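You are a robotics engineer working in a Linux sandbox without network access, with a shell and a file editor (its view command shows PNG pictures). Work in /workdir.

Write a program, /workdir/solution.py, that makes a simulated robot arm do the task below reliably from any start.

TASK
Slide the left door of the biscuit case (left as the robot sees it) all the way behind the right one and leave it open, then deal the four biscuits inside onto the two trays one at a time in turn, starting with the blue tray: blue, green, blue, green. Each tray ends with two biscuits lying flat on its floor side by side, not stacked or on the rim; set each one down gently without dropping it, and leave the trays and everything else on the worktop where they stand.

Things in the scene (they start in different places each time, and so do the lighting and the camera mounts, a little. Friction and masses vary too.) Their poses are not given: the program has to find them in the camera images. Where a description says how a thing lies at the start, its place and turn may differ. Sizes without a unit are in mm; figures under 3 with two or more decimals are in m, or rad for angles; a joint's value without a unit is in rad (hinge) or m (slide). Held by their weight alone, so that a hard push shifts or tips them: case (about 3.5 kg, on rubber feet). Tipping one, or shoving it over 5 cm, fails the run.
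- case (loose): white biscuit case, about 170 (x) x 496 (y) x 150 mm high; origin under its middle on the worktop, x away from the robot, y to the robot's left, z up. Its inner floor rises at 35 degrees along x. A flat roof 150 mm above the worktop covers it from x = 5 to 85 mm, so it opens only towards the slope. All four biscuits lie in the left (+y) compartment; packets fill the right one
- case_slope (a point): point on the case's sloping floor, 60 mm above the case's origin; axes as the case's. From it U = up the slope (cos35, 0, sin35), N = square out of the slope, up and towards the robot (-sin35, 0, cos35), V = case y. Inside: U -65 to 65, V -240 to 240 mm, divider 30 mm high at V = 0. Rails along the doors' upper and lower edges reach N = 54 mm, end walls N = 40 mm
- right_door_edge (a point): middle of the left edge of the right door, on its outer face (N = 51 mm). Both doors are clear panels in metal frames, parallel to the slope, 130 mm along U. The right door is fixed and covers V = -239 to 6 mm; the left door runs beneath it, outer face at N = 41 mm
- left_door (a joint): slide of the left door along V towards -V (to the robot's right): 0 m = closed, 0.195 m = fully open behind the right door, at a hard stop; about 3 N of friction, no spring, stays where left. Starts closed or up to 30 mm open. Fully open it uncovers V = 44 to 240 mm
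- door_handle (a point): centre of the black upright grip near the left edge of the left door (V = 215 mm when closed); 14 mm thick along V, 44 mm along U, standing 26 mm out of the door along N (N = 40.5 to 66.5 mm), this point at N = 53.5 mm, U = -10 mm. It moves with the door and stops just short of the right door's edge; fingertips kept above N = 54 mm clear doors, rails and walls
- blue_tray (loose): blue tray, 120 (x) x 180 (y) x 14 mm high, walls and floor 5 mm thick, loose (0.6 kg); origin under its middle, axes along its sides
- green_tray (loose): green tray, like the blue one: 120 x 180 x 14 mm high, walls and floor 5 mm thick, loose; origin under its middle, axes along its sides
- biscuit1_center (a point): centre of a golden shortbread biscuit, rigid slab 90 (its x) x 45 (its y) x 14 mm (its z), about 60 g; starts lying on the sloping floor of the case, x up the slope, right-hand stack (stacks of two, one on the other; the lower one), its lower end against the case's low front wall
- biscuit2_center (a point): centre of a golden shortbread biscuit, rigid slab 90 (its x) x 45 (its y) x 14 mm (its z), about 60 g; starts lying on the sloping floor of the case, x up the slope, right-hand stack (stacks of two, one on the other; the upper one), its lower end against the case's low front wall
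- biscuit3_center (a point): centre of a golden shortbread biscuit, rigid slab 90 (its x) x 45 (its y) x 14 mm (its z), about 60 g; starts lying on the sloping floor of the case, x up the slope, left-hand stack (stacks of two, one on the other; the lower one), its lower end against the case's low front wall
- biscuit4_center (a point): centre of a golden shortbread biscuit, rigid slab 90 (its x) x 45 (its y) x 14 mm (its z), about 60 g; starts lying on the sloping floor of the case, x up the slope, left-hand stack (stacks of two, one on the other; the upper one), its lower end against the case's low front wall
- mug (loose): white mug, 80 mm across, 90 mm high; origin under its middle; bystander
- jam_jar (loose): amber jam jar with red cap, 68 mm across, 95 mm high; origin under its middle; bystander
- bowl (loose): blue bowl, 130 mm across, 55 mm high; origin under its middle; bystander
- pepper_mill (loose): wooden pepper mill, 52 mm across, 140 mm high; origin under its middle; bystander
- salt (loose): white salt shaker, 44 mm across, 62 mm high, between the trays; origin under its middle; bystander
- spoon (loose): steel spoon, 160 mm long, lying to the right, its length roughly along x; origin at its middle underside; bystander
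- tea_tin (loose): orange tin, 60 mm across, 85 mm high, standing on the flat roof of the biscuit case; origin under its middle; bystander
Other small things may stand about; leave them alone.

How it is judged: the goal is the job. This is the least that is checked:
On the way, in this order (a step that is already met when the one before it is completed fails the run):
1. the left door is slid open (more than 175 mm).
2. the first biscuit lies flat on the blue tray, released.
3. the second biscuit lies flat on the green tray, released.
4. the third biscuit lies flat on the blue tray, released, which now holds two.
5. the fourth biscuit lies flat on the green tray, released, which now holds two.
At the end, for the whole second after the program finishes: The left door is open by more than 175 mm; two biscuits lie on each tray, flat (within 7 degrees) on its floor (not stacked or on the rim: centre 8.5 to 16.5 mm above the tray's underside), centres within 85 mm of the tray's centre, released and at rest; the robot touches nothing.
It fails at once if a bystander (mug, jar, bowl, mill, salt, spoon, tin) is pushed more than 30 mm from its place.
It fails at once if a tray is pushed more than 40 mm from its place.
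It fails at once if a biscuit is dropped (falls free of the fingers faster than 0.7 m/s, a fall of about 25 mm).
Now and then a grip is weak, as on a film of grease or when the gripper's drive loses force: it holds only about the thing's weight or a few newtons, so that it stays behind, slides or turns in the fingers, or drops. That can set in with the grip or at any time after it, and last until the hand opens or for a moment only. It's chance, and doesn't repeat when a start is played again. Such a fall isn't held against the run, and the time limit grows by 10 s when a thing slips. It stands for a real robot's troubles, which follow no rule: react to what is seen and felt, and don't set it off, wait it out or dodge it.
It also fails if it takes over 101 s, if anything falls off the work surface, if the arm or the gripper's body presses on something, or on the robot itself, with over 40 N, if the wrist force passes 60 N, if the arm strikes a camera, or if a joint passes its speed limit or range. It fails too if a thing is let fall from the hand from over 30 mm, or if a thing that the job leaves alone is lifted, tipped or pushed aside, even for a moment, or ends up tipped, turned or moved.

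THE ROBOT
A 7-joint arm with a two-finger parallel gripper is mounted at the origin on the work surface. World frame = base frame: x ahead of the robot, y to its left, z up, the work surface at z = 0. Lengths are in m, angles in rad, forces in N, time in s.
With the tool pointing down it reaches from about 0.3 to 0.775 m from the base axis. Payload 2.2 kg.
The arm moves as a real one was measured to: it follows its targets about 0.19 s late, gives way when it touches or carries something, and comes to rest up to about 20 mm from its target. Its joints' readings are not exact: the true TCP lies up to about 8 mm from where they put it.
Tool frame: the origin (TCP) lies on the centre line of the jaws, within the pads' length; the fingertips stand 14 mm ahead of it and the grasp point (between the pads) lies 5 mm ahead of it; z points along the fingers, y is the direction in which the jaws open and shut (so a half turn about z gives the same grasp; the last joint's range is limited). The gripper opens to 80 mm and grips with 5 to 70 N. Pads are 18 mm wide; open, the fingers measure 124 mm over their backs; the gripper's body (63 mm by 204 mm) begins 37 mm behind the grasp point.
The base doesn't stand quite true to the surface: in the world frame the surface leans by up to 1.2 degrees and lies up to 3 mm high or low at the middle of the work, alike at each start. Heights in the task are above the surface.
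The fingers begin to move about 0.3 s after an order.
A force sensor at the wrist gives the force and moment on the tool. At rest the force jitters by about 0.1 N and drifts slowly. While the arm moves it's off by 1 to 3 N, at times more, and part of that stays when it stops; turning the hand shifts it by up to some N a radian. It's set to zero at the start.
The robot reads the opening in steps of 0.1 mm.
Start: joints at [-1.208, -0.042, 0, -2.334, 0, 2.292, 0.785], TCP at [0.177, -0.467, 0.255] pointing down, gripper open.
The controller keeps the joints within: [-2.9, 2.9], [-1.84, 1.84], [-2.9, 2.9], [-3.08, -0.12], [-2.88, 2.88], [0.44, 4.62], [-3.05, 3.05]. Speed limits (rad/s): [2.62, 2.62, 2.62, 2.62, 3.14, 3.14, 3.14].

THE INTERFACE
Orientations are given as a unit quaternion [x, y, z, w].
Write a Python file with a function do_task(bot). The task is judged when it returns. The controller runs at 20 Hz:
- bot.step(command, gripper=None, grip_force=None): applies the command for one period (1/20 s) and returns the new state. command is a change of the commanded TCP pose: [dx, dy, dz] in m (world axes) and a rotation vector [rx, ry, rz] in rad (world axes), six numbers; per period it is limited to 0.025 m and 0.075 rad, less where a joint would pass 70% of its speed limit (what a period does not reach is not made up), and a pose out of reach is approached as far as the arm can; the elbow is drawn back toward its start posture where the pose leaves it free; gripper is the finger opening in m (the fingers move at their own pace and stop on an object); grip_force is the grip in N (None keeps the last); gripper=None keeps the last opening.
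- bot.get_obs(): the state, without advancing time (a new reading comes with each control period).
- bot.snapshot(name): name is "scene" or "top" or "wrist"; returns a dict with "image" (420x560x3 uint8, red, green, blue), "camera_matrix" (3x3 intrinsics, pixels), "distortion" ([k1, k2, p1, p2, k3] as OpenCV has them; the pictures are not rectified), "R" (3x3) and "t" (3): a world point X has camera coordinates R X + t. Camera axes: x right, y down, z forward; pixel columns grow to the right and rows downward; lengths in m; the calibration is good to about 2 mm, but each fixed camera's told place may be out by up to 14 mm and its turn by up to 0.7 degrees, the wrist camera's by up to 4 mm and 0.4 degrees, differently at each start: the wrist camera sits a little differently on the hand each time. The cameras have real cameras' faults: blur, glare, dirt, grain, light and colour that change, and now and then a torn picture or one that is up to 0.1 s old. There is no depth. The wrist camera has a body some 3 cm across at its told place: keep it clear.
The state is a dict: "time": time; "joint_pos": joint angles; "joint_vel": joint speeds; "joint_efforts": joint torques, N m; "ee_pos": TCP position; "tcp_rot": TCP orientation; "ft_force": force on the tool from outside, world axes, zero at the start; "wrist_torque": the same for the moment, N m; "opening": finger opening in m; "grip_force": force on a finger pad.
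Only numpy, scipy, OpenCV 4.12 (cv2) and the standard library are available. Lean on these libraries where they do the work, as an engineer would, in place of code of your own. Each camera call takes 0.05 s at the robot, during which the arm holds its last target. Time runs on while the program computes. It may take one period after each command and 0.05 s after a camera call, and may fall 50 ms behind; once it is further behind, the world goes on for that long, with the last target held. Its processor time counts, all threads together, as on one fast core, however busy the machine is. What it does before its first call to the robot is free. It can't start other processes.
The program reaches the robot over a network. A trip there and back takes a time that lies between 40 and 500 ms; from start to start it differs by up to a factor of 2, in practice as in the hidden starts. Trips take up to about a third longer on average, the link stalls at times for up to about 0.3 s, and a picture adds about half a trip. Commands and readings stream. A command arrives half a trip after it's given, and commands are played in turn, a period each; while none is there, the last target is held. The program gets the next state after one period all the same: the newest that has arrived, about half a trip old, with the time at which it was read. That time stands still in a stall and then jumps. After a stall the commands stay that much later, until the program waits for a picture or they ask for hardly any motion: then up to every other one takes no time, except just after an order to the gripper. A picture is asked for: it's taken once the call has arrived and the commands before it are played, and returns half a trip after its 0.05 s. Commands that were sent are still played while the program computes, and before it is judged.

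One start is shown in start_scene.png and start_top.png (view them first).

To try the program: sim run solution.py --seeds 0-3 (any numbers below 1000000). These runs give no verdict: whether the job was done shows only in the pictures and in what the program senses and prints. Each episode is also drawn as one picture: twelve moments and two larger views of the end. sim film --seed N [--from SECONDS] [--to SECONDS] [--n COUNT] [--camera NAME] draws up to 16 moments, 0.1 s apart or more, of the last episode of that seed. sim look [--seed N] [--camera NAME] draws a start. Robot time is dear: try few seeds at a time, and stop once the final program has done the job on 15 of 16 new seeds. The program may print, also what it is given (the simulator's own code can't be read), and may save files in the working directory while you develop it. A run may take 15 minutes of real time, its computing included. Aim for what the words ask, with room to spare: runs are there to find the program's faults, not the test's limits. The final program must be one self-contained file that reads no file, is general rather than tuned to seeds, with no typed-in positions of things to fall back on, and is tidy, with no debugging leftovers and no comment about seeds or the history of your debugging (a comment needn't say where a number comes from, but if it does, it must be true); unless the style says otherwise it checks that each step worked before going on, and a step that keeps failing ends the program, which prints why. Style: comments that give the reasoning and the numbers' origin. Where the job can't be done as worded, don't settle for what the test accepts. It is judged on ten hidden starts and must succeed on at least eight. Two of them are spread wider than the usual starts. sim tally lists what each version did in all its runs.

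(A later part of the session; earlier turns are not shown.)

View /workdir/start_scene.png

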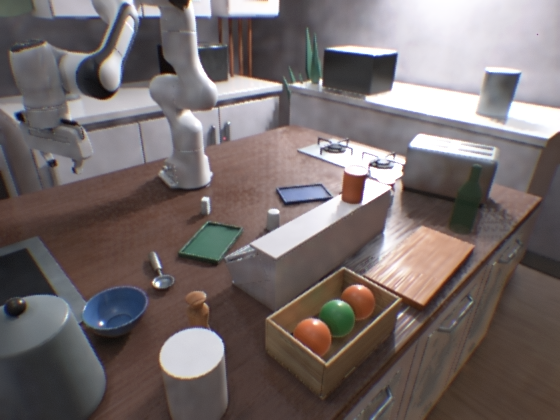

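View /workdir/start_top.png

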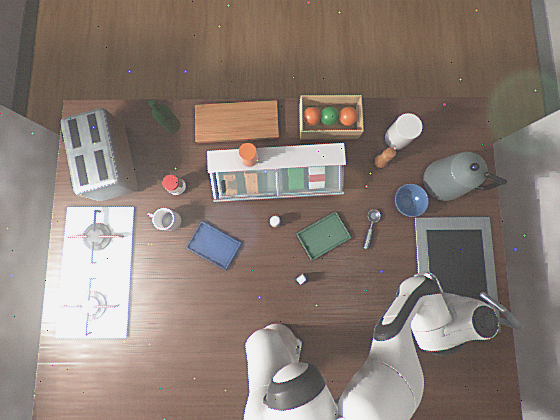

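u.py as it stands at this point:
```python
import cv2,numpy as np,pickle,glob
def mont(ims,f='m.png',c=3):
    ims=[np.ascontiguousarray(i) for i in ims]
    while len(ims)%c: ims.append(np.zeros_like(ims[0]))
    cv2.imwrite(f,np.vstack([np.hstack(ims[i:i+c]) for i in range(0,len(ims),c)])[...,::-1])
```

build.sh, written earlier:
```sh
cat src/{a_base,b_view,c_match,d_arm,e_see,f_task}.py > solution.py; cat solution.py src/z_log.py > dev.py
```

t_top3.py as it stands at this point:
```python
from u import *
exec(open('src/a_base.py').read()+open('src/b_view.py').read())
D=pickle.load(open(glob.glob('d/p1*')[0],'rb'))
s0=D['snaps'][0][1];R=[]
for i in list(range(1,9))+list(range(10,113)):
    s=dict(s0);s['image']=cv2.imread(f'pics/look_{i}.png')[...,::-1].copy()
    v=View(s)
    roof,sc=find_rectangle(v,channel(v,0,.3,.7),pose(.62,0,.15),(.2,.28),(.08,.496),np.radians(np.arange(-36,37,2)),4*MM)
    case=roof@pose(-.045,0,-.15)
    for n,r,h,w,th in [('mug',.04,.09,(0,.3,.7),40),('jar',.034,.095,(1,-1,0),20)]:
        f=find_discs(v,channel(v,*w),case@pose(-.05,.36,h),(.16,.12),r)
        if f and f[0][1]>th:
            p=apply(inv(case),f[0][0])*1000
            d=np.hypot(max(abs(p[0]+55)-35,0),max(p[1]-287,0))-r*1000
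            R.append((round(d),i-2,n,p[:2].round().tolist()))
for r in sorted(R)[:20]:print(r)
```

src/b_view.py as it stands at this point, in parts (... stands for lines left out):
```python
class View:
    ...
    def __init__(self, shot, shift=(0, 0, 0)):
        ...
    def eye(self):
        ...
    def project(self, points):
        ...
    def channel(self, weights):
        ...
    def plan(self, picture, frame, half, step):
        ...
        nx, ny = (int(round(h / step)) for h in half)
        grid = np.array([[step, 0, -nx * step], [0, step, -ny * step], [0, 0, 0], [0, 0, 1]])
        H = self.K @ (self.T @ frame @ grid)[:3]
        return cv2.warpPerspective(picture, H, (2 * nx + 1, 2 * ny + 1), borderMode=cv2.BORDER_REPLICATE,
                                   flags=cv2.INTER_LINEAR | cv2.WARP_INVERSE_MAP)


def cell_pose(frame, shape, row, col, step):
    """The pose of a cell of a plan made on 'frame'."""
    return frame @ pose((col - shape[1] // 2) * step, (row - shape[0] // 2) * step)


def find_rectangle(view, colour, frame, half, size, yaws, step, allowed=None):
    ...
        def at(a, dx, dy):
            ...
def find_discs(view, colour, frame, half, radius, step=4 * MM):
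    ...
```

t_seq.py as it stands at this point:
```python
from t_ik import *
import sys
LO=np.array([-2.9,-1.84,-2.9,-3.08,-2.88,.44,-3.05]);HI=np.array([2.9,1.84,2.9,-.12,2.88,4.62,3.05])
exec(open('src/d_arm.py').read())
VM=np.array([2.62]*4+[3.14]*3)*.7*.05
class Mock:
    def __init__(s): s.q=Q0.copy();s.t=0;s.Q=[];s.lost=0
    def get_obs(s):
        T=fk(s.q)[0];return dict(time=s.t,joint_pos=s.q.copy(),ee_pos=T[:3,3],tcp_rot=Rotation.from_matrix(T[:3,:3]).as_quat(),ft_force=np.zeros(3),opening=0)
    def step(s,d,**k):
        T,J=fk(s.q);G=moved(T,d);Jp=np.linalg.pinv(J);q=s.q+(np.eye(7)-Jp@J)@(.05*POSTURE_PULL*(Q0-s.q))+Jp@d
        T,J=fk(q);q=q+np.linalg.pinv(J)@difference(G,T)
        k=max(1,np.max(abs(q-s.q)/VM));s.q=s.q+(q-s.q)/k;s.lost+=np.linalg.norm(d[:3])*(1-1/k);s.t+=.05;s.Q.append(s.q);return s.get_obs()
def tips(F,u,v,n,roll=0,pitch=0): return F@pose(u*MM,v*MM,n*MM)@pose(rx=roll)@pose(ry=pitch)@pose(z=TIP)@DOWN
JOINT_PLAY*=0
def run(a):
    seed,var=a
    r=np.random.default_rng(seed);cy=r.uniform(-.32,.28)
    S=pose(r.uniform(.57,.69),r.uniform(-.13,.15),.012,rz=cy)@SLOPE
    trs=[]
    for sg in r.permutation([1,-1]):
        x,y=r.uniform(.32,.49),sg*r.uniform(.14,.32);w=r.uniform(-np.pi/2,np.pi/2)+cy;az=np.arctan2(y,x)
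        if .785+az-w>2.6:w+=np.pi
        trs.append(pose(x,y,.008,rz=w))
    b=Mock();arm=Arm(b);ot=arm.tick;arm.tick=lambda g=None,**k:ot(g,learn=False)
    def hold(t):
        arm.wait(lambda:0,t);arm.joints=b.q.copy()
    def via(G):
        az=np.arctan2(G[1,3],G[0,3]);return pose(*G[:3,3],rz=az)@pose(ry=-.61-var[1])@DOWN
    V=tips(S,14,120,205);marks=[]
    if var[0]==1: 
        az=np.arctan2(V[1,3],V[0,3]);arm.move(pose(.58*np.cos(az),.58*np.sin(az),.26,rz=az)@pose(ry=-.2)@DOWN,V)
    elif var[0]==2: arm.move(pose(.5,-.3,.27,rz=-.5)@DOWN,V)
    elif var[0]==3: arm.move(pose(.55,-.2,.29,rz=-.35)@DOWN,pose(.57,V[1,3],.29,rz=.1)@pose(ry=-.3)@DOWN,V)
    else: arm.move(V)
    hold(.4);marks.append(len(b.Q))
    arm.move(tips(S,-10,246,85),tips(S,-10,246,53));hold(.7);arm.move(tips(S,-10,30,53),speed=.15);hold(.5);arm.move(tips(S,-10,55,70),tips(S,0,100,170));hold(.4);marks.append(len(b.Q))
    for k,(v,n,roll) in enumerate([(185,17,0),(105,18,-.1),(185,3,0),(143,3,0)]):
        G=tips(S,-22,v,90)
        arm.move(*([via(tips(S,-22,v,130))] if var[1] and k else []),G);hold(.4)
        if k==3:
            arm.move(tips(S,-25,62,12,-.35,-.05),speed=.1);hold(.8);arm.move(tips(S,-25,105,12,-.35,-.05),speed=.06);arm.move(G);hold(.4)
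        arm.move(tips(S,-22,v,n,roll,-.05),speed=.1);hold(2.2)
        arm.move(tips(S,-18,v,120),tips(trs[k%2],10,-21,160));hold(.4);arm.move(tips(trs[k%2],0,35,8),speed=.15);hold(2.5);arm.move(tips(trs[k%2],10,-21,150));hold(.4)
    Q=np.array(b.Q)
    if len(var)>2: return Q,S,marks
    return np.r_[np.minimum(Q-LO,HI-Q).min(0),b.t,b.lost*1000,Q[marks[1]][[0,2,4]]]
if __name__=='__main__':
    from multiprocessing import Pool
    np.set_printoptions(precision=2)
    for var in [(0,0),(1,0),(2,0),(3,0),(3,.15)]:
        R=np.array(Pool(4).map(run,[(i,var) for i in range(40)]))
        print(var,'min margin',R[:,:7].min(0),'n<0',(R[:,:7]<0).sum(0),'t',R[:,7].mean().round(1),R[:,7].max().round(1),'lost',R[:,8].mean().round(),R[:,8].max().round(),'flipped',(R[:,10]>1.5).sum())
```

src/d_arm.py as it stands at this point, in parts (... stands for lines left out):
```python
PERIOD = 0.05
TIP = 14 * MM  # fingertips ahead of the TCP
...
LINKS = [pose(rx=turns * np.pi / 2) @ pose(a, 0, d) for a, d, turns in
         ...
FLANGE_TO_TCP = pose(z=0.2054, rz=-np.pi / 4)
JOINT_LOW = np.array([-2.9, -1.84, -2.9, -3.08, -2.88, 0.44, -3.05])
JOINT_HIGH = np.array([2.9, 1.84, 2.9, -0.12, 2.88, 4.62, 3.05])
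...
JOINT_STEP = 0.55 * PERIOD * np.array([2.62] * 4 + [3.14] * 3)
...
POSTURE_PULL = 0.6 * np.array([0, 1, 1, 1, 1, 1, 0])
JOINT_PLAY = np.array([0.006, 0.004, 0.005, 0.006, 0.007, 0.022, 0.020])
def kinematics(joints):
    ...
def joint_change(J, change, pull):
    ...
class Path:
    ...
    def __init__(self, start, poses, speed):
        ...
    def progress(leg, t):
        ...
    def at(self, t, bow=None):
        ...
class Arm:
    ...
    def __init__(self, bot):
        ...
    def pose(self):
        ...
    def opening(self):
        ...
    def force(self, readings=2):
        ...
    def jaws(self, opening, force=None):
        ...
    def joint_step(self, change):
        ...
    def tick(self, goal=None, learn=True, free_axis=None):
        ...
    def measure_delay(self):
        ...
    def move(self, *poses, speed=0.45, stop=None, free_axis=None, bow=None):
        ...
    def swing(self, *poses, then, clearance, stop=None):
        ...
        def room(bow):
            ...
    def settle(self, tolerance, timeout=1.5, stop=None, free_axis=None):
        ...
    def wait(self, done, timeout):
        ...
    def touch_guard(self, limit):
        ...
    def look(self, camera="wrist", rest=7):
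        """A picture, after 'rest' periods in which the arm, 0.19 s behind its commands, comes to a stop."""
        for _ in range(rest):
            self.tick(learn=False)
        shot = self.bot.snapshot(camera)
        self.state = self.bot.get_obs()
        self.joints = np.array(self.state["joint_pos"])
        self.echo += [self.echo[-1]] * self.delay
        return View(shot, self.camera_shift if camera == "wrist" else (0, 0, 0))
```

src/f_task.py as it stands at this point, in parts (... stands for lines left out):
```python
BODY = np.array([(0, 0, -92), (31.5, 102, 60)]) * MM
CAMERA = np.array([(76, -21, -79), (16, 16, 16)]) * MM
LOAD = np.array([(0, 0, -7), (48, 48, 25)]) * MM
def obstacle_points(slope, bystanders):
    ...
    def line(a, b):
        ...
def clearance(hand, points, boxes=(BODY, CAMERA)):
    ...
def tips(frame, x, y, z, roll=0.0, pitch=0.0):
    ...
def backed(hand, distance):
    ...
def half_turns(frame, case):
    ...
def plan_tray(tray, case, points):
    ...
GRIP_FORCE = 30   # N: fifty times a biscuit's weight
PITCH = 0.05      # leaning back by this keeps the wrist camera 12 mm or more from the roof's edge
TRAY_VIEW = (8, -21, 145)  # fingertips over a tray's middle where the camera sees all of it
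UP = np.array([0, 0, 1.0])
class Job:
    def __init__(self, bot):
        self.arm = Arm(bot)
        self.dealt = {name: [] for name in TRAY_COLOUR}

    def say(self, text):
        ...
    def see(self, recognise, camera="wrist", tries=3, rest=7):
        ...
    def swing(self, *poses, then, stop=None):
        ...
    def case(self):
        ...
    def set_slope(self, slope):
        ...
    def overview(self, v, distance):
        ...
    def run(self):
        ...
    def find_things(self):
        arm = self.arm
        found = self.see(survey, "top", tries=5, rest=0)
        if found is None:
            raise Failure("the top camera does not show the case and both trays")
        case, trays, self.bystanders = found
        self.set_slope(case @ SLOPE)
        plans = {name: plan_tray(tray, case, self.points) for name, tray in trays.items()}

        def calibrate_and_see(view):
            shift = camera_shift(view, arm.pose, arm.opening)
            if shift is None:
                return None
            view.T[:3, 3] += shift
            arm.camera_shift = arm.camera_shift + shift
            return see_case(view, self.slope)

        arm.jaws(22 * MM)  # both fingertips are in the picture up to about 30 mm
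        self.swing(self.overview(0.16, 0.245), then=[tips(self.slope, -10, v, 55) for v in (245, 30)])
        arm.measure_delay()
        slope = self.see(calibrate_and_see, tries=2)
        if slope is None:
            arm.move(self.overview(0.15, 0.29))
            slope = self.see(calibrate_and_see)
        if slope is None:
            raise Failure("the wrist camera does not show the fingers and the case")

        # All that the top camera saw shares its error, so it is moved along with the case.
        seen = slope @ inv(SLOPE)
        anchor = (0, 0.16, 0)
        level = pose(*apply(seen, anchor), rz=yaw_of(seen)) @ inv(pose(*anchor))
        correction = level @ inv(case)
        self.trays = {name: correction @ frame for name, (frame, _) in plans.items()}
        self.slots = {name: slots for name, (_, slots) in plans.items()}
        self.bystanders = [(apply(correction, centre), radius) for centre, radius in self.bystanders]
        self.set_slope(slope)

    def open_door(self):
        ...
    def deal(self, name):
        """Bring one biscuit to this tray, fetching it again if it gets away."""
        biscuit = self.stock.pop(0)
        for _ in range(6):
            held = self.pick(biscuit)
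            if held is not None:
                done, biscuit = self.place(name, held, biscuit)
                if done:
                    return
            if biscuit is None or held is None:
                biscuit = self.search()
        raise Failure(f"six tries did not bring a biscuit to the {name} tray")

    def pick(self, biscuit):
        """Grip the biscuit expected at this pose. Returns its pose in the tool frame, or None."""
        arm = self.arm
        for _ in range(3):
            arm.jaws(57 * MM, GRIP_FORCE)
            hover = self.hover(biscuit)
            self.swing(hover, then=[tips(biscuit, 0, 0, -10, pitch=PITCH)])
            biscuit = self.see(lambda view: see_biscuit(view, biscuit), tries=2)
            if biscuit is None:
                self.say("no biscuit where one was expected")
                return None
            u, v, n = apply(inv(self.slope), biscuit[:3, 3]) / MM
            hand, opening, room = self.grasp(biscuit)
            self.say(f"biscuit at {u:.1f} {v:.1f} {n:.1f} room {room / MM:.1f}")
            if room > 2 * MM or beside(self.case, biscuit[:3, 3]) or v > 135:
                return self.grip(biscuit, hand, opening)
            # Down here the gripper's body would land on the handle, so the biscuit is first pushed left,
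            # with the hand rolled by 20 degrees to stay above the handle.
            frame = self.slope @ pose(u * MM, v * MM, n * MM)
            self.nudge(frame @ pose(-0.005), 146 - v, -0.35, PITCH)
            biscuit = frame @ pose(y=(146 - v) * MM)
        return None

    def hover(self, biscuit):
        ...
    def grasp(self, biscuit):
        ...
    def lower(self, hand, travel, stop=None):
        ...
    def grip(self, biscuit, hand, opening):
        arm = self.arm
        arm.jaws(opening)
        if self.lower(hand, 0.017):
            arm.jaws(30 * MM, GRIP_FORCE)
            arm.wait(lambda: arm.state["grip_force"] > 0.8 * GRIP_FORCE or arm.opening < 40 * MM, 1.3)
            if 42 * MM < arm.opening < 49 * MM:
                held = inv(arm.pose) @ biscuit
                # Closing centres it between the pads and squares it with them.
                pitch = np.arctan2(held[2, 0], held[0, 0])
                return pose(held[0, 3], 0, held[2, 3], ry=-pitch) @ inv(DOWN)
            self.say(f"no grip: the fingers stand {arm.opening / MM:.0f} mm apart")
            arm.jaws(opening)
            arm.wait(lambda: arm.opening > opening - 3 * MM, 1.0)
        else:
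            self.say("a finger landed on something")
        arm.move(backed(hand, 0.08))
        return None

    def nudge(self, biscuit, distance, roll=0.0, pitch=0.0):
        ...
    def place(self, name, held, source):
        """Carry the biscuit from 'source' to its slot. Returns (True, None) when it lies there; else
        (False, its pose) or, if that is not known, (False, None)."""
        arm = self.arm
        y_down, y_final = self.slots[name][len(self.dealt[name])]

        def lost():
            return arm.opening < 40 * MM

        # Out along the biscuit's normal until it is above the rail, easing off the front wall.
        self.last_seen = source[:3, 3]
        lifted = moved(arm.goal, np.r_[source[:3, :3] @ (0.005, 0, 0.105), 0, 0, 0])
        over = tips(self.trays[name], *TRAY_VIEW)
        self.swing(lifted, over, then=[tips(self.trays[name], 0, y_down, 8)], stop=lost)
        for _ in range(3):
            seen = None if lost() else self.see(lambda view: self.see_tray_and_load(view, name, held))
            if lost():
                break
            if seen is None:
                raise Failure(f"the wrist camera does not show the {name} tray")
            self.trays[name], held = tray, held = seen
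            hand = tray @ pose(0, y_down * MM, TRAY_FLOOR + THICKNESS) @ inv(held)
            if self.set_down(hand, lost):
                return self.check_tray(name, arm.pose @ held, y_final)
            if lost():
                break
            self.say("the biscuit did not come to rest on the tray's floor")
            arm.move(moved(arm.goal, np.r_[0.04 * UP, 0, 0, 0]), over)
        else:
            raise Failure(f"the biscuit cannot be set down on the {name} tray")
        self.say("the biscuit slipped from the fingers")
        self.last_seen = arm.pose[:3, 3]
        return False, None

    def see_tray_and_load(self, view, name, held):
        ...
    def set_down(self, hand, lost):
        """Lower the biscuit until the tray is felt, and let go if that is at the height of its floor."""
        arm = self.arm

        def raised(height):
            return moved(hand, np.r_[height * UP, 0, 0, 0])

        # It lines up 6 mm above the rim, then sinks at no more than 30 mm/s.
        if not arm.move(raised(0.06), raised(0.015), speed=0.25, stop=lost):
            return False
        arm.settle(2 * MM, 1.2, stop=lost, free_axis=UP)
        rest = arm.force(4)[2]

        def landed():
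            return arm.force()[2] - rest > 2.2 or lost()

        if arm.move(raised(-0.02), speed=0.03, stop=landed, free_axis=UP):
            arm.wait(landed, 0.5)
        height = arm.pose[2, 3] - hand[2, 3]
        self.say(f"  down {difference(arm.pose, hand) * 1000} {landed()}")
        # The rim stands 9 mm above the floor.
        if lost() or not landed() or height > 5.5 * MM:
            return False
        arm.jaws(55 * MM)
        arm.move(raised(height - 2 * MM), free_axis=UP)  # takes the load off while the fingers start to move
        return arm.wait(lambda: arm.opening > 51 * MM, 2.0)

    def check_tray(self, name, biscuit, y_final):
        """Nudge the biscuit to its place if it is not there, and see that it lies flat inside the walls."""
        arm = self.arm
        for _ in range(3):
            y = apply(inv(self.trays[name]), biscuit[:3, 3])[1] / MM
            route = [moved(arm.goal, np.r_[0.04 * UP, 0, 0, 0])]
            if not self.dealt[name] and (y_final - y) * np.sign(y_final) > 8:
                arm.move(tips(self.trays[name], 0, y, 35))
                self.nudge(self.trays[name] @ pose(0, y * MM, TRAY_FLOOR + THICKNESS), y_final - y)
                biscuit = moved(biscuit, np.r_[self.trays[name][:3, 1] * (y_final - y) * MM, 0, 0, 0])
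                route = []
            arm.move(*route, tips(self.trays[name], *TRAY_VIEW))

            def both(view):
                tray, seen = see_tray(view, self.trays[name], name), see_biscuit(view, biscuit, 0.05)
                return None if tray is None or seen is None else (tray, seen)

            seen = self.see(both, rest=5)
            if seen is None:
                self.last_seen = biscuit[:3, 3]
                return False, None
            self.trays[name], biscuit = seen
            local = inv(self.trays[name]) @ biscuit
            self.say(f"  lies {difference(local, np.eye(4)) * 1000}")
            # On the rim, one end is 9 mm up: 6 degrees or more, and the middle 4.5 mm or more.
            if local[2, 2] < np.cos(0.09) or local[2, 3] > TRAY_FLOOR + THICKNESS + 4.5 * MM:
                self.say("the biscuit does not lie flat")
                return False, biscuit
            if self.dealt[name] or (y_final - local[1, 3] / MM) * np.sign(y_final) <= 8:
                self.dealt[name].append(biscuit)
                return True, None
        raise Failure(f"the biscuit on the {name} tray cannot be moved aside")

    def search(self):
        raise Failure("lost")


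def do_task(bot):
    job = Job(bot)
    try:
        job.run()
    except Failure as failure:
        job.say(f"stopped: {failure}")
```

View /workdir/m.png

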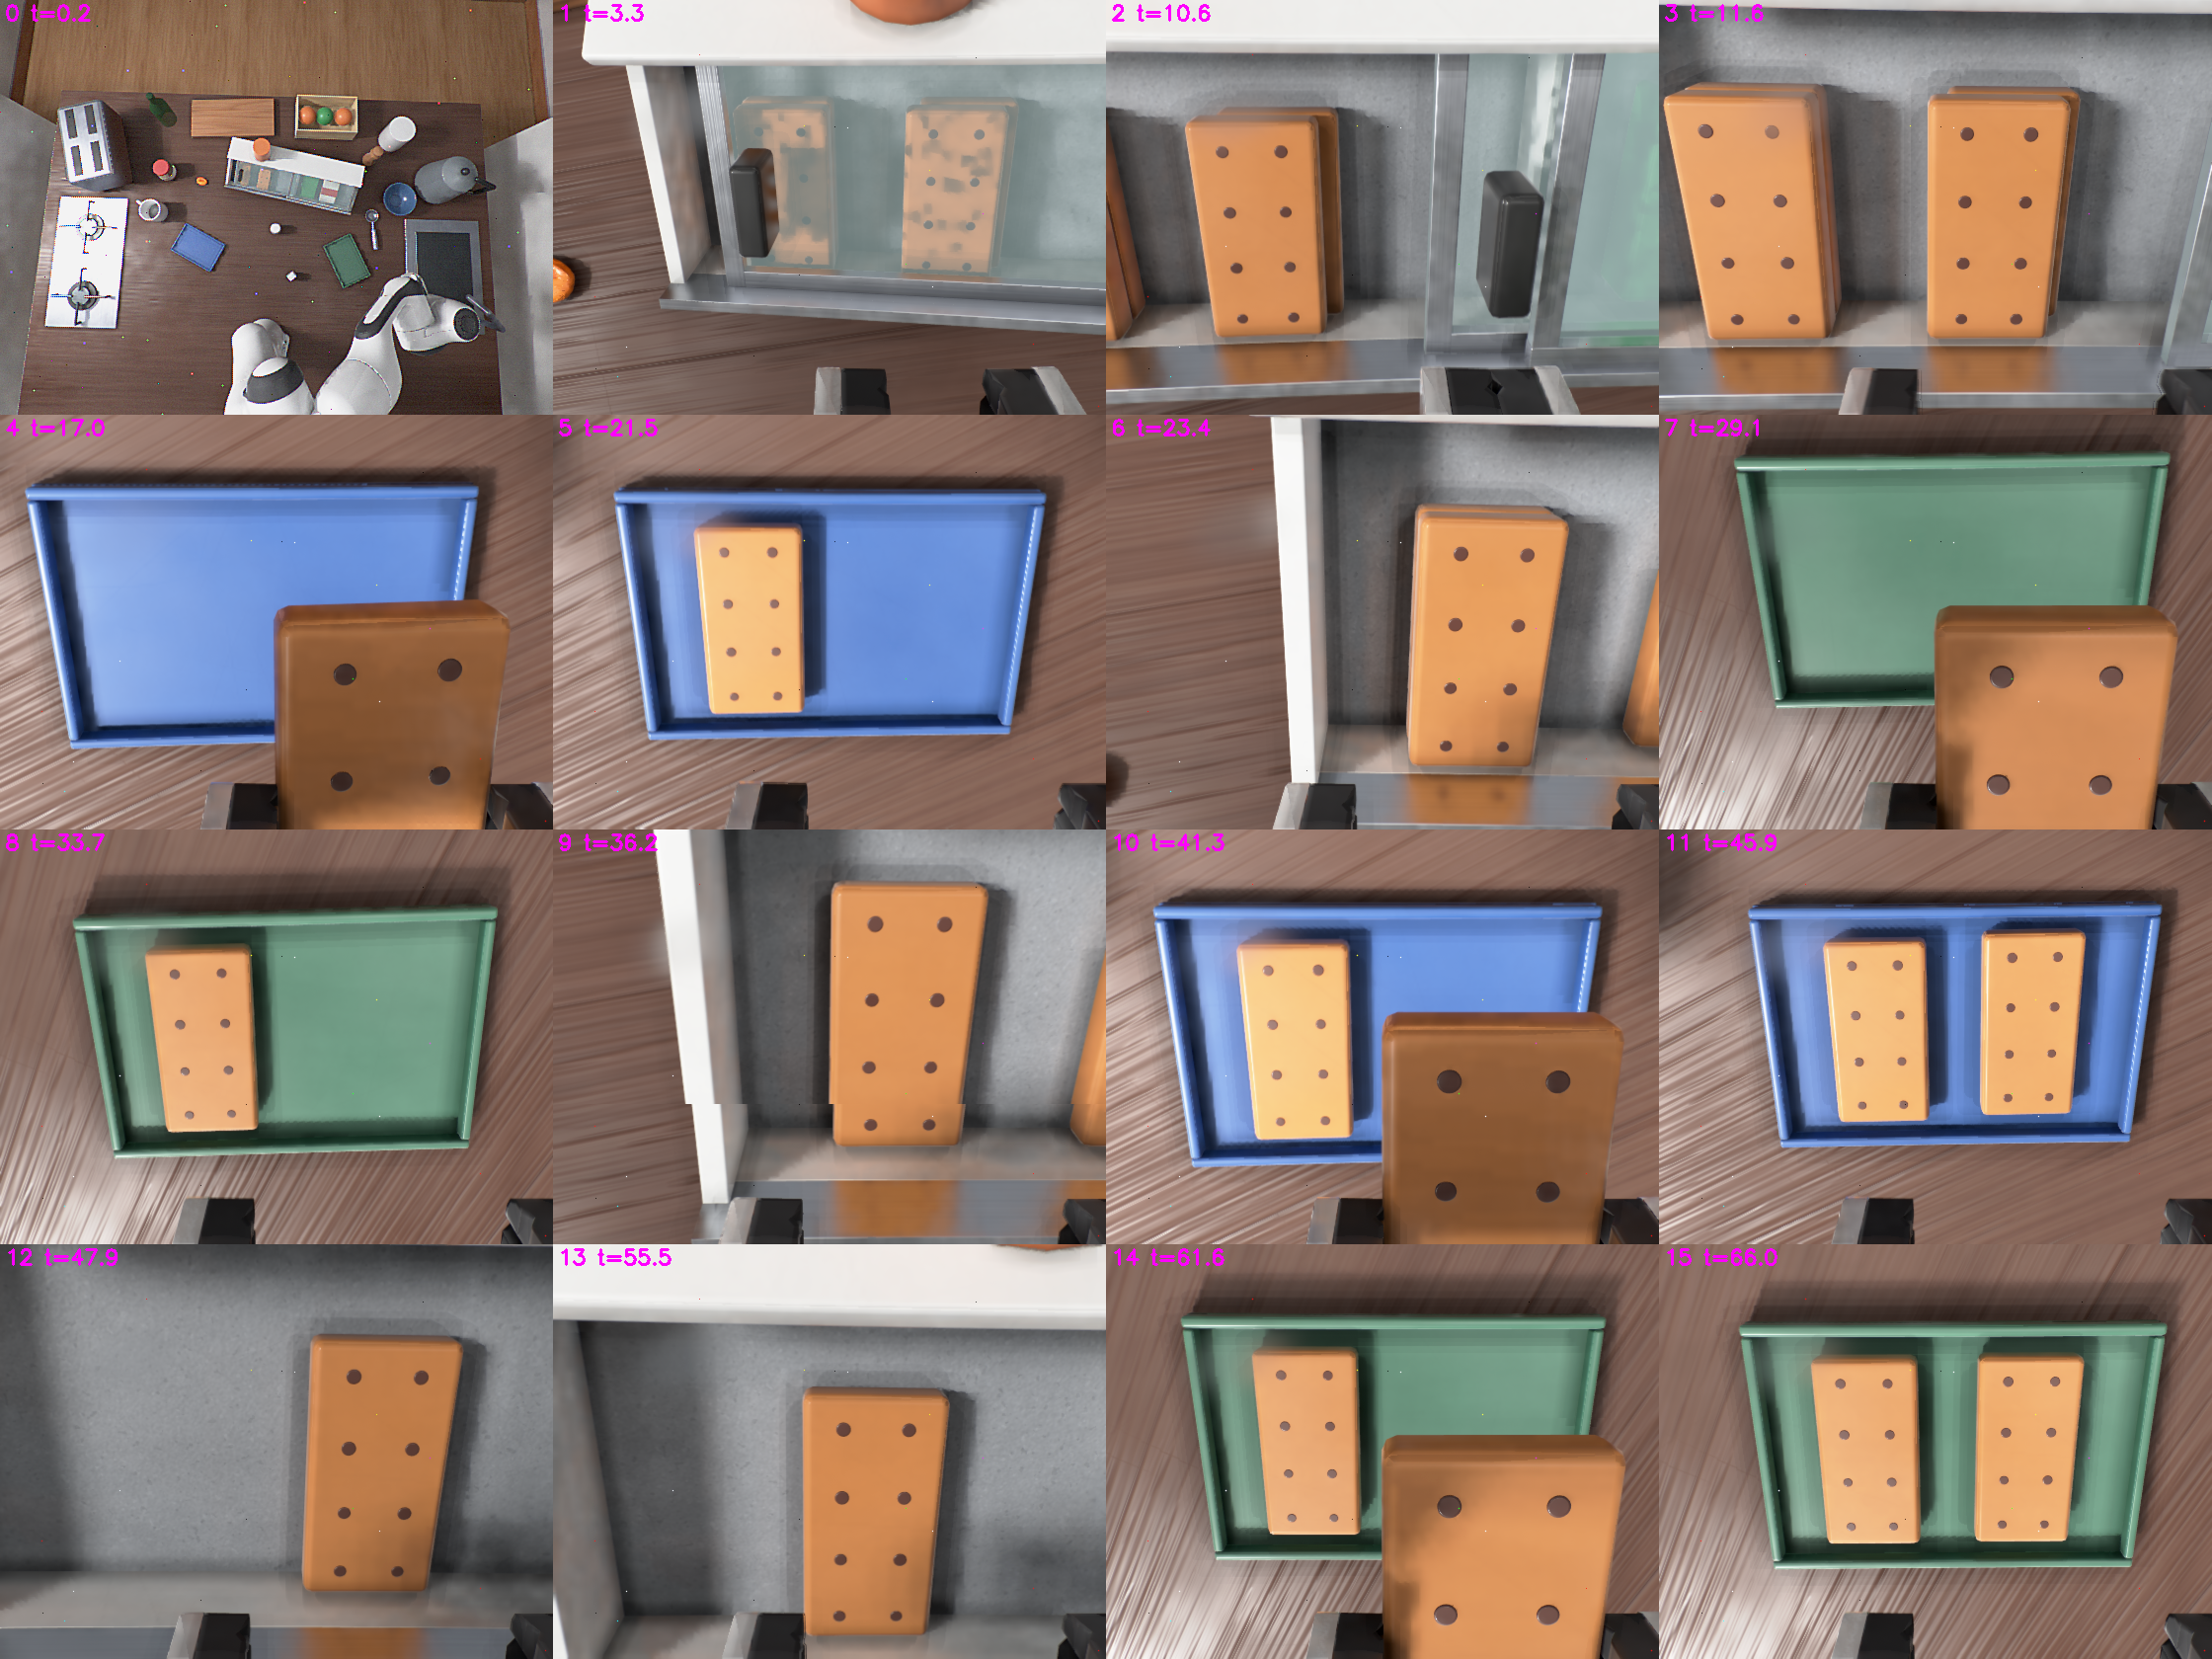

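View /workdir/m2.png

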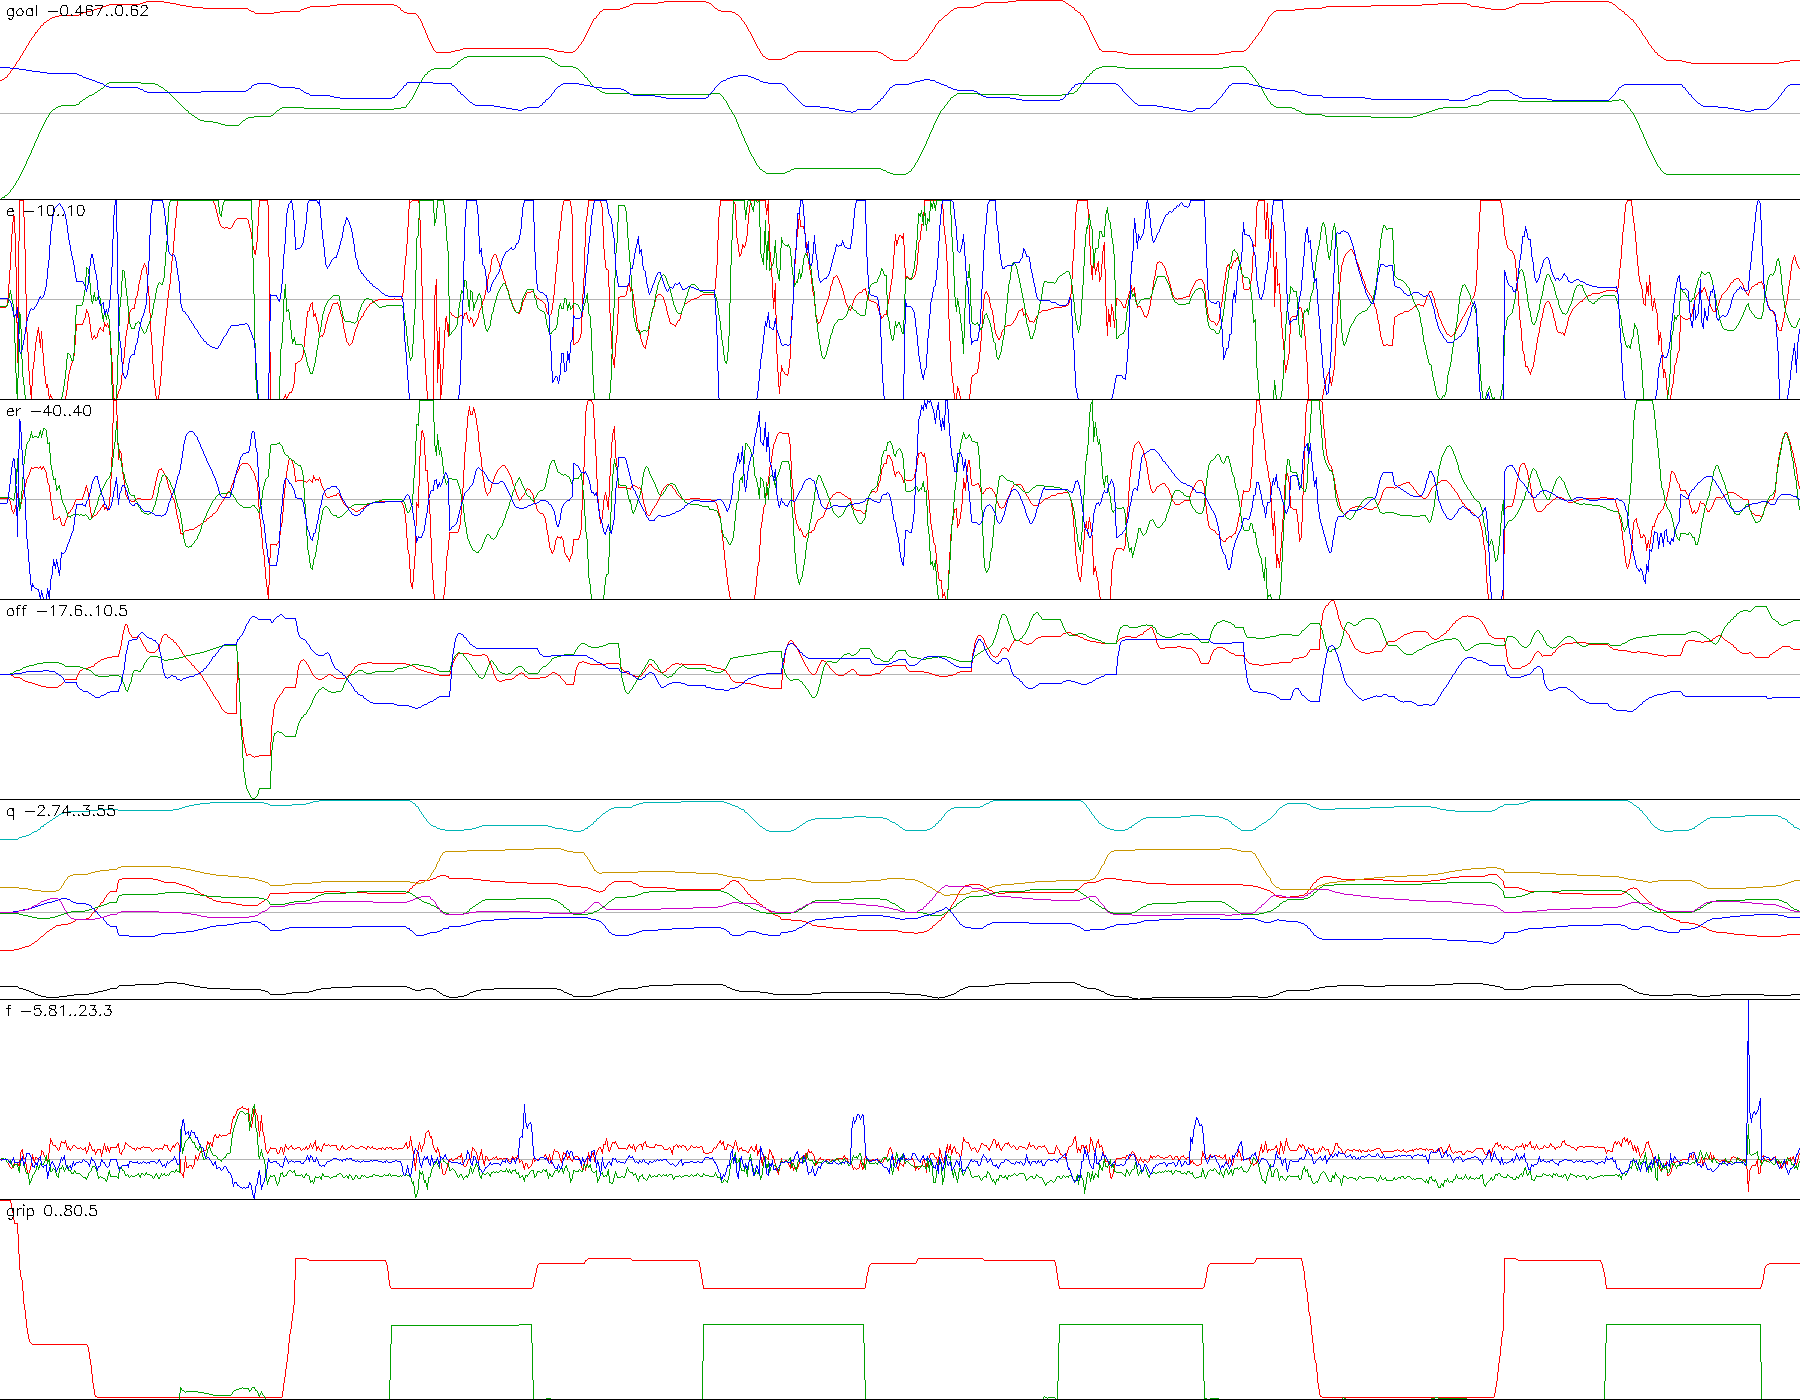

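```bash
cd /workdir; python3 - <<'E'
def sub(f,a,b):
    s=open(f).read(); assert a in s,a; open(f,'w').write(s.replace(a,b))
sub('src/b_view.py','''def cell_pose(''','''def is_torn(image):
    """Whether the picture's lower part is shifted sideways against its upper part."""
    rows = cv2.Sobel(cv2.blur(image, (3, 1)).sum(axis=2, dtype=np.float32), -1, 1, 0, ksize=1)
    jump = np.abs(np.diff(rows, axis=0)).mean(axis=1)
    row = 2 + np.argmax(jump[2:-2] - np.maximum(jump[:-4], jump[4:]))
    match = cv2.matchTemplate(rows[row:row + 1], rows[row + 1:row + 2, 40:-40], cv2.TM_CCORR_NORMED)[0]
    return abs(np.argmax(match) - 40) > 2 and match.max() > max(match[40], 0) + 0.25


def cell_pose(''')
sub('src/d_arm.py','''        shot = self.bot.snapshot(camera)
''','''        shot = self.bot.snapshot(camera)
        if is_torn(shot["image"]):
            shot = self.bot.snapshot(camera)
''')
sub('src/f_task.py','''                # Closing centres it between the pads and squares it with them.
                pitch = np.arctan2(held[2, 0], held[0, 0])
                return pose(held[0, 3], 0, held[2, 3], ry=-pitch) @ inv(DOWN)
''','''                held[1, 3] = 0  # closing centres it
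                return held
''')
sub('src/f_task.py','''            # On the rim, one end is 9 mm up: 6 degrees or more, and the middle 4.5 mm or more.
            if local[2, 2] < np.cos(0.09) or local[2, 3] > TRAY_FLOOR + THICKNESS + 4.5 * MM:
''','''            # Its corners tell best whether it is off the rim: the walls' inner faces are at 55 and 85 mm,
            # and 2.5 mm are allowed for the measurement.
            corners = apply(local, [(x, y, 0) for x in (-0.045, 0.045) for y in (-0.0225, 0.0225)])
            if (np.abs(corners) > (0.0575, 0.0875, TRAY_FLOOR + THICKNESS + 0.008)).any():
''')
sub('src/f_task.py','30 mm/s','20 mm/s');sub('src/f_task.py','raised(-0.02), speed=0.03','raised(-0.02), speed=0.022')
sub('src/f_task.py','''            if room > 2 * MM or beside(self.case, biscuit[:3, 3]) or v > 135:''','''            if room > 2 * MM or beside(self.case, biscuit[:3, 3]) or not (70 < v < 135 and n < 35):''')
sub('src/f_task.py','''        self.arm = Arm(bot)
''','''        self.arm = Arm(bot)
        self.home = self.arm.pose
''')
sub('src/f_task.py','''        correction = level @ inv(case)
''','''        self.correction = correction = level @ inv(case)
''')
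sub('src/f_task.py','''            if biscuit is None or held is None:
                biscuit = self.search()''','''            if biscuit is None or held is None:
                biscuit = self.search()
                self.say(f"found at {biscuit[:3, 3] * 1000} {difference(biscuit, np.eye(4))[3:] * 57}")''')
sub('src/f_task.py','''        arm = self.arm
        for _ in range(3):
            arm.jaws(57''','''        arm = self.arm
        self.last_seen = biscuit[:3, 3]
        for _ in range(3):
            arm.jaws(57''')
sub('src/f_task.py','''        self.last_seen = source[:3, 3]
''','')
sub('src/f_task.py','''    def search(self):
        raise Failure("lost")
''','''    def search(self):
        """The pose of the biscuit that got away: looked for where it was last, then in the case, and
        last with the top camera."""
        arm = self.arm
        arm.jaws(57 * MM)
        known = [T[:3, 3] for T in self.stock + self.dealt["blue"] + self.dealt["green"]]
        worktop = pose(z=np.mean([T[2, 3] for T in self.trays.values()]), rz=yaw_of(self.case))

        def look_from(hand):
            rise = max(0.13 - arm.goal[2, 3], 0.01)
            risen = backed(arm.goal, rise) if arm.goal[2, 2] < -0.7 else arm.goal
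            self.swing(risen, hand, then=[hand])
            return self.see(lambda view: see_stray(view, self.slope, worktop, known), tries=2)

        def above(point):
            hand = tips(moved(worktop, np.r_[point[:2], 0, 0, 0, 0]), 0, -21, 210)
            while clearance(hand, self.points) < 0.03:
                hand = hand @ pose(-0.01)
            return hand

        places = [self.overview(0.14, 0.27), above(self.last_seen)]
        if not within(self.case @ pose(y=0.14), self.last_seen, 0.1, 0.11):
            places.reverse()
        for hand in places:
            biscuit = look_from(hand)
            if biscuit is not None:
                return self.facing(biscuit)

        self.swing(self.home, then=[self.home])
        view, tried = arm.look("top"), list(known)
        for _ in range(3):
            spot, _ = find_rectangle(view, GOLD, pose(0.42, 0, THICKNESS), (0.25, 0.5), (0.09, 0.045),
                                     np.radians(np.arange(0, 180, 12)), 4 * MM,
                                     lambda T: all(np.linalg.norm((self.correction @ T)[:2, 3] - p[:2]) > 0.04
                                                   for p in tried))
            tried.append((self.correction @ spot)[:3, 3])
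            biscuit = look_from(above(tried[-1]))
            if biscuit is not None:
                return self.facing(biscuit)
        raise Failure("the biscuit that got away is nowhere to be seen")

    def facing(self, biscuit):
        """Of a biscuit's two half turns, the one that gives the hand more room."""
        return max(half_turns(biscuit, self.case), key=lambda T: min(self.grasp(T)[2], 0.004))
''')
open('src/e_see.py','a').write('''

def see_stray(view, slope, worktop, known):
    """The topmost biscuit in the picture that is not at one of the 'known' places; None if there is none."""
    found = []
    # It may lie on the worktop or a tray, in the case, or on the doors.
    for plane in (worktop @ pose(z=0.018), slope @ pose(z=0.021), slope @ pose(z=0.06)):
        eye, sight = apply(inv(plane), view.eye), plane[:3, :3].T @ view.T[2, :3]
        frame, tried = plane @ pose(*(eye - sight * eye[2] / sight[2])), []
        for _ in range(3):
            guess, contrast = find_rectangle(
                view, GOLD, frame, (0.15, 0.15), (0.09, 0.045), np.radians(np.arange(0, 180, 10)), 3 * MM,
                lambda T: all(np.linalg.norm(T[:3, 3] - p) > 0.025 for p in tried))
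            if guess is None or contrast < 8:
                break
            tried.append(guess[:3, 3])
            biscuit = see_biscuit(view, guess, 0.3, (.008, .008, .018, 0, 0, .08))
            if biscuit is None:
                continue
            # Biscuits that have not moved are within 12 mm of their places, and within half a layer.
            gaps = [np.abs(apply(inv(biscuit), p)) for p in known]
            if not any((gap < (0.012, 0.012, THICKNESS / 2)).all() for gap in gaps):
                found.append(biscuit)
    return max(found, key=lambda T: apply(inv(slope), T[:3, 3])[2], default=None)
''')
E
cat > t_torn.py <<'E'
from u import *
exec(open('src/a_base.py').read()+open('src/b_view.py').read())
ims=[];n=0
for f in sorted(glob.glob('d/*.pkl')):
    for k,s in enumerate(pickle.load(open(f,'rb'))['snaps']):
        n+=1
        if is_torn(s[1]['image']): print(f,k);ims.append(s[1]['image'])
print(n,len(ims))
if ims: mont(ims[-16:],c=4)
E
python3 t_torn.py; bash build.sh; sim run dev.py --seeds 14,23,39,11
```

```text
d/p1_1799214331.pkl 2
d/p1_1799214331.pkl 4
d/p2_06.pkl 1
d/p2_06.pkl 2
d/p2_06.pkl 3
d/r_16419283863.pkl 9
64 6
seed 14: ran (80.12 s, 1.35 s of it while the program computed)
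  peaks (forces smoothed over 0.04 s; joint_speed as a share of its limit): {'wrist_N': 11.97, 'joint_speed': 0.67}
  printed:
     10.1 s  the door is open: handle at V = 18 mm
     11.2 s  biscuit at -20.5 101.3 29.5 room 6.3
     13.9 s    lowered [ 0.2 -1.5 -0.9] [-0.  -0.1  0.2] touched False
     17.4 s    held [-0.7 -0.2  0.1 -6.6  1.4 -3.6] [ 1.3 -0.2  5.8]
     17.4 s    tray [ 1.8 -3.6 -5.8  0.   0.  -9.4]
     20.6 s    down [ 0.3  0.   3.4 -5.2  7.4  5.1] True
     25.8 s    lowered [-1.4 -2.3  0. ] [ 0.  -0.1  0. ] touched False
     29.1 s    lies [ -4.4 -33.5  21.  -24.7 -17.5 -29.4]
     29.1 s  biscuit 1 lies on the blue tray
     31.6 s  biscuit at -19.1 183.6 30.2 room 12.1
     34.8 s    lowered [-1.3 -0.3  0.9] [-0.   0.3  0. ] touched False
     38.5 s    held [-0.7  0.8  0.3 13.6 -3.   5. ] [1.6 0.8 2.2]
     38.5 s    tray [ -2.7  -4.9 -10.2   0.    0.  -13.1]
     41.2 s    down [-0.4  0.3  2.4  0.3 -0.2  1.3] True
     43.2 s    lies [  1.   37.   20.6  21.4 -16.2  -1. ]
     43.2 s  biscuit 2 lies on the green tray
     45.9 s  biscuit at -18.8 184.9 16.3 room 8.4
     49.0 s    lowered [-1.2  0.1 -0.4] [-0.   0.1  0. ] touched False
     52.3 s    held [-1.4 -0.4  0.6 -7.9  1.4 -4.3] [ 1.  -0.4  3.8]
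     52.3 s    tray [-0.  -0.2 -0.5  0.   0.   3.8]
     56.4 s    down [-2.6 -1.   1.4 -3.5 11.5 -2.5] True
     58.4 s    lies [ -1.   35.2  19.5 -14.4 -21.8 -15.4]
     58.4 s  biscuit 3 lies on the blue tray
     60.8 s  biscuit at -20.1 100.2 15.4 room -6.9
     64.8 s    lowered [-2.8  0.1  0.1] [-0.2  0.2  0.1] touched False
     68.2 s  biscuit at -20.6 150.2 14.9 room 7.9
     70.5 s    lowered [ 0.4 -0.5 -1.1] [-0.  -0.2 -0. ] touched False
     74.0 s    held [-0.1  0.9 -0.3 16.4 -0.5  8.7] [0.2 0.9 3.6]
     74.0 s    tray [-0.1  1.4 -0.2  0.   0.  -3.8]
     76.7 s    down [ 0.  -0.6  0.6 -2.4 -2.1  5.3] True
     78.6 s    lies [  1.9 -34.6  19.7  18.3 -11.    1.7]
     78.6 s  biscuit 4 lies on the green tray
    saved d/r_16562667324.pkl delay 3
seed 23: ran (76.47 s, 1.33 s of it while the program computed)
  peaks (forces smoothed over 0.04 s; joint_speed as a share of its limit): {'wrist_N': 14.14, 'joint_speed': 0.68}
  printed:
     11.0 s  the door is open: handle at V = 21 mm
     12.1 s  biscuit at -21.9 102.0 26.7 room 2.9
     15.6 s    lowered [-1.  -1.3  1.8] [ 0.1  0.4 -0.2] touched False
     18.5 s    held [-0.9  0.2 -0.1  4.1 -1.5  4. ] [0.6 0.2 2.8]
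     18.5 s    tray [ -0.1   4.5  -7.5   0.    0.  -11.2]
     22.2 s    down [-4.3 -2.6  5.3 -8.1 14.6 -2.8] True
     24.3 s    lies [ -2.8  30.6  23.7  14.1 -31.4  15.7]
     24.3 s  biscuit 1 lies on the blue tray
     26.1 s  biscuit at -20.9 186.8 28.5 room 1.7
     29.1 s    lowered [-0.6  0.5 -0.1] [-0.1  0.  -0.1] touched False
     32.2 s    held [-1.4  1.9 -0.8  3.7  5.2  9.3] [-0.8  1.9  4.9]
     32.2 s    tray [ -3.   -3.2 -10.5   0.    0.  -24.4]
     35.1 s    down [ 0.2 -0.2  2.1 -1.7 -1.3  0.5] True
     39.2 s    lowered [ 1.3  0.6 -0.8] [-0.  -0.  -0.3] touched False
     42.6 s    lies [ -0.1  35.9  20.   -6.6 -23.  -57.4]
     42.6 s  biscuit 2 lies on the green tray
     44.9 s  biscuit at -20.3 182.1 14.7 room 1.4
     48.6 s    lowered [-2.4  0.4  0.4] [-0.1  0.2  0. ] touched False
     51.3 s    held [-0.2 -0.6 -0.2 10.   9.3  0.3] [ 2.6 -0.6  4.7]
     51.3 s    tray [0.3 1.2 5.  0.  0.  0. ]
     54.0 s    down [ 0.6  0.1 -0.5  0.7 -2.3 -1.1] True
     56.0 s    lies [  2.8 -34.7  23.1  17.3 -26.7  -1.6]
     56.0 s  biscuit 3 lies on the blue tray
     57.5 s  biscuit at -21.0 104.3 13.0 room -10.2
     61.5 s    lowered [-0.4  3.4 -1.2] [ 0.4  0.  -0.3] touched False
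     64.8 s  biscuit at -21.9 152.3 13.4 room 5.9
     67.2 s    lowered [ 1.1 -1.2 -0.6] [ 0.1 -0.1 -0. ] touched False
     70.2 s    held [-0.8  1.8 -0.7 10.4  2.2 13.5] [-0.5  1.8  2.4]
     70.2 s    tray [-0.1  0.2 -0.3  0.   0.   3.8]
     73.1 s    down [ 0.1 -0.1  1.5 -1.6 -1.4  0.2] True
     75.0 s    lies [  3.3 -37.3  21.3  -5.9 -26.5  18. ]
     75.0 s  biscuit 4 lies on the green tray
    saved d/r_16560728248.pkl delay 3
seed 39: ran (77.87 s, 1.35 s of it while the program computed)
  peaks (forces smoothed over 0.04 s; joint_speed as a share of its limit): {'wrist_N': 12.89, 'joint_speed': 0.61}
  printed:
     10.3 s  the door is open: handle at V = 22 mm
     11.4 s  biscuit at -22.8 104.7 25.4 room 2.2
     14.8 s    lowered [-1.  -0.3  0. ] [ 0.   0.4 -0.3] touched False
     18.2 s    held [-1.   1.1  0.2  0.4 -2.  -0.7] [-0.4  1.1  2.6]
     18.2 s    tray [  5.5   3.   -6.5   0.    0.  -16.9]
     22.0 s    down [-3.1 -1.5  1.3  2.  -3.  -0.1] True
     23.9 s    lies [ -2.1 -27.5  20.9 -13.  -29.7   5.7]
     23.9 s  biscuit 1 lies on the blue tray
     26.0 s  biscuit at -22.2 190.2 26.5 room 7.2
     28.9 s    lowered [1.6 0.2 2.9] [ 0.2 -0.1 -0.1] touched False
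     32.6 s    held [  0.3   1.    1.  -15.9  13.3  -5.4] [-0.2  1.   2.4]
     32.6 s    tray [ -0.8   3.  -10.8   0.    0.   -7.5]
     36.1 s    down [-1.   0.4 -0.6 -5.3 -1.5  7.9] True
     41.4 s    lowered [-2.8  2.7  0.8] [-0.1  0.  -0.7] touched False
     44.8 s    lies [-3.6 33.4 21.6 41.5 -9.1 42.5]
     44.8 s  biscuit 2 lies on the green tray
     47.3 s  biscuit at -23.1 182.7 12.4 room 4.8
     49.5 s    lowered [-0.7  1.   0.2] [0.2 0.3 0. ] touched False
     52.7 s    held [-0.7  1.1  0.5 -3.5 -3.9  0.8] [0.3 1.1 2.8]
     52.7 s    tray [0. 0. 0. 0. 0. 0.]
     55.5 s    down [-0.3  0.1  1.8 -3.4  0.5  3.1] True
     57.5 s    lies [  1.4  38.7  20.   -9.8 -25.9   4.1]
     57.5 s  biscuit 3 lies on the blue tray
     59.6 s  biscuit at -22.2 105.7 11.6 room -11.9
     61.9 s    lowered [-0.5 -1.1 -0.4] [ 0.  -0.1  0.2] touched False
     65.2 s  biscuit at -22.7 146.8 11.7 room 3.4
     68.0 s    lowered [ 0.6 -1.1 -0.4] [ 0.  -0.2  0. ] touched False
     71.3 s    held [ 0.7  1.   0.5 -4.6  4.8  2.6] [1.5 1.  3.3]
     71.3 s    tray [ 0.2  0.3  0.2  0.   0.  -1.9]
     74.3 s    down [-1.9  0.6 -0.5 -0.6  0.9  0.2] True
     76.3 s    lies [  0.9 -36.3  19.7  23.   -1.9  -6.9]
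     76.3 s  biscuit 4 lies on the green tray
    saved d/r_16560794966.pkl delay 3
seed 11: ran (76.48 s, 1.31 s of it while the program computed)
  peaks (forces smoothed over 0.04 s; joint_speed as a share of its limit): {'wrist_N': 13.21, 'joint_speed': 0.68}
  printed:
     10.2 s  the door is open: handle at V = 21 mm
     11.4 s  biscuit at -21.3 103.5 27.1 room 4.1
     14.1 s    lowered [ 0.8  0.1 -0.7] [ 0.  -0.1 -0.2] touched False
     16.9 s    held [ -2.   -2.5   0.2  -7.4   0.9 -10.7] [-0.2 -2.5  5.7]
     16.9 s    tray [ 4.1  4.5 -5.   0.   0.   3.7]
     20.2 s    down [-0.6 -2.6  1.3 -5.8  8.5 -1.6] True
     22.4 s    lies [  4.9  30.7  20.9  10.7 -31.4  -7.9]
     22.4 s  biscuit 1 lies on the blue tray
     24.0 s  biscuit at -20.5 185.8 27.6 room 10.6
     26.4 s    lowered [-0.5 -0.2 -1.1] [0.  0.1 0. ] touched False
     29.8 s    held [ 0.8  1.6  0.2 -6.8 -0.   0.7] [1.7 1.6 3.9]
     29.8 s    tray [-0.3  0.6 -9.3  0.   0.  15. ]
     33.0 s    down [-0.9  0.6  0.8  2.6  2.   0.2] True
     37.9 s    lowered [-0.5  0.9 -1.5] [0.  0.  0.1] touched False
     41.1 s    lies [ -1.2  32.1  20.3  15.4 -11.5   3.3]
     41.1 s  biscuit 2 lies on the green tray
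     43.5 s  biscuit at -19.9 182.6 13.9 room 7.8
     46.9 s    lowered [-1.5 -0.1  1.8] [-0.   0.3  0. ] touched False
     49.6 s    held [-1.  -0.3  0.5 -9.4  7.9 -6.7] [ 0.5 -0.3  2.3]
     49.6 s    tray [ 0.3 -0.6  0.7  0.   0.   1.9]
     53.4 s    down [-3.8 -0.9  1.1 -1.3  4.2  3.1] True
     55.4 s    lies [  0.2 -38.2  20.4   9.3 -33.2  -0.1]
     55.4 s  biscuit 3 lies on the blue tray
     57.0 s  biscuit at -21.1 105.6 12.9 room -8.7
     60.9 s    lowered [-1.3 -0.8 -0.8] [-0.1  0.1  0.2] touched False
     64.4 s  biscuit at -21.2 148.7 12.9 room 5.9
     66.8 s    lowered [ 0.   0.2 -1.2] [-0.1 -0.  -0. ] touched False
     70.1 s    held [ 0.7  1.1 -0.2 -7.  -1.7 -0.1] [0.9 1.1 4. ]
     70.1 s    tray [-0.3  1.4 -0.3  0.   0.  -3.7]
     73.0 s    down [-0.6  0.1  0.1  1.7 -2.9 -1.9] True
     75.0 s    lies [  0.4 -35.4  19.1  15.2  -8.3 -12.6]
     75.0 s  biscuit 4 lies on the green tray
    saved d/r_16559395606.pkl delay 4
seed 11 drawn, picture: /workdir/pics/film_14_11.png
seed 14 drawn, picture: /workdir/pics/film_14_14.png
seed 23 drawn, picture: /workdir/pics/film_14_23.png
seed 39 drawn, picture: /workdir/pics/film_14_39.png
4 run
```

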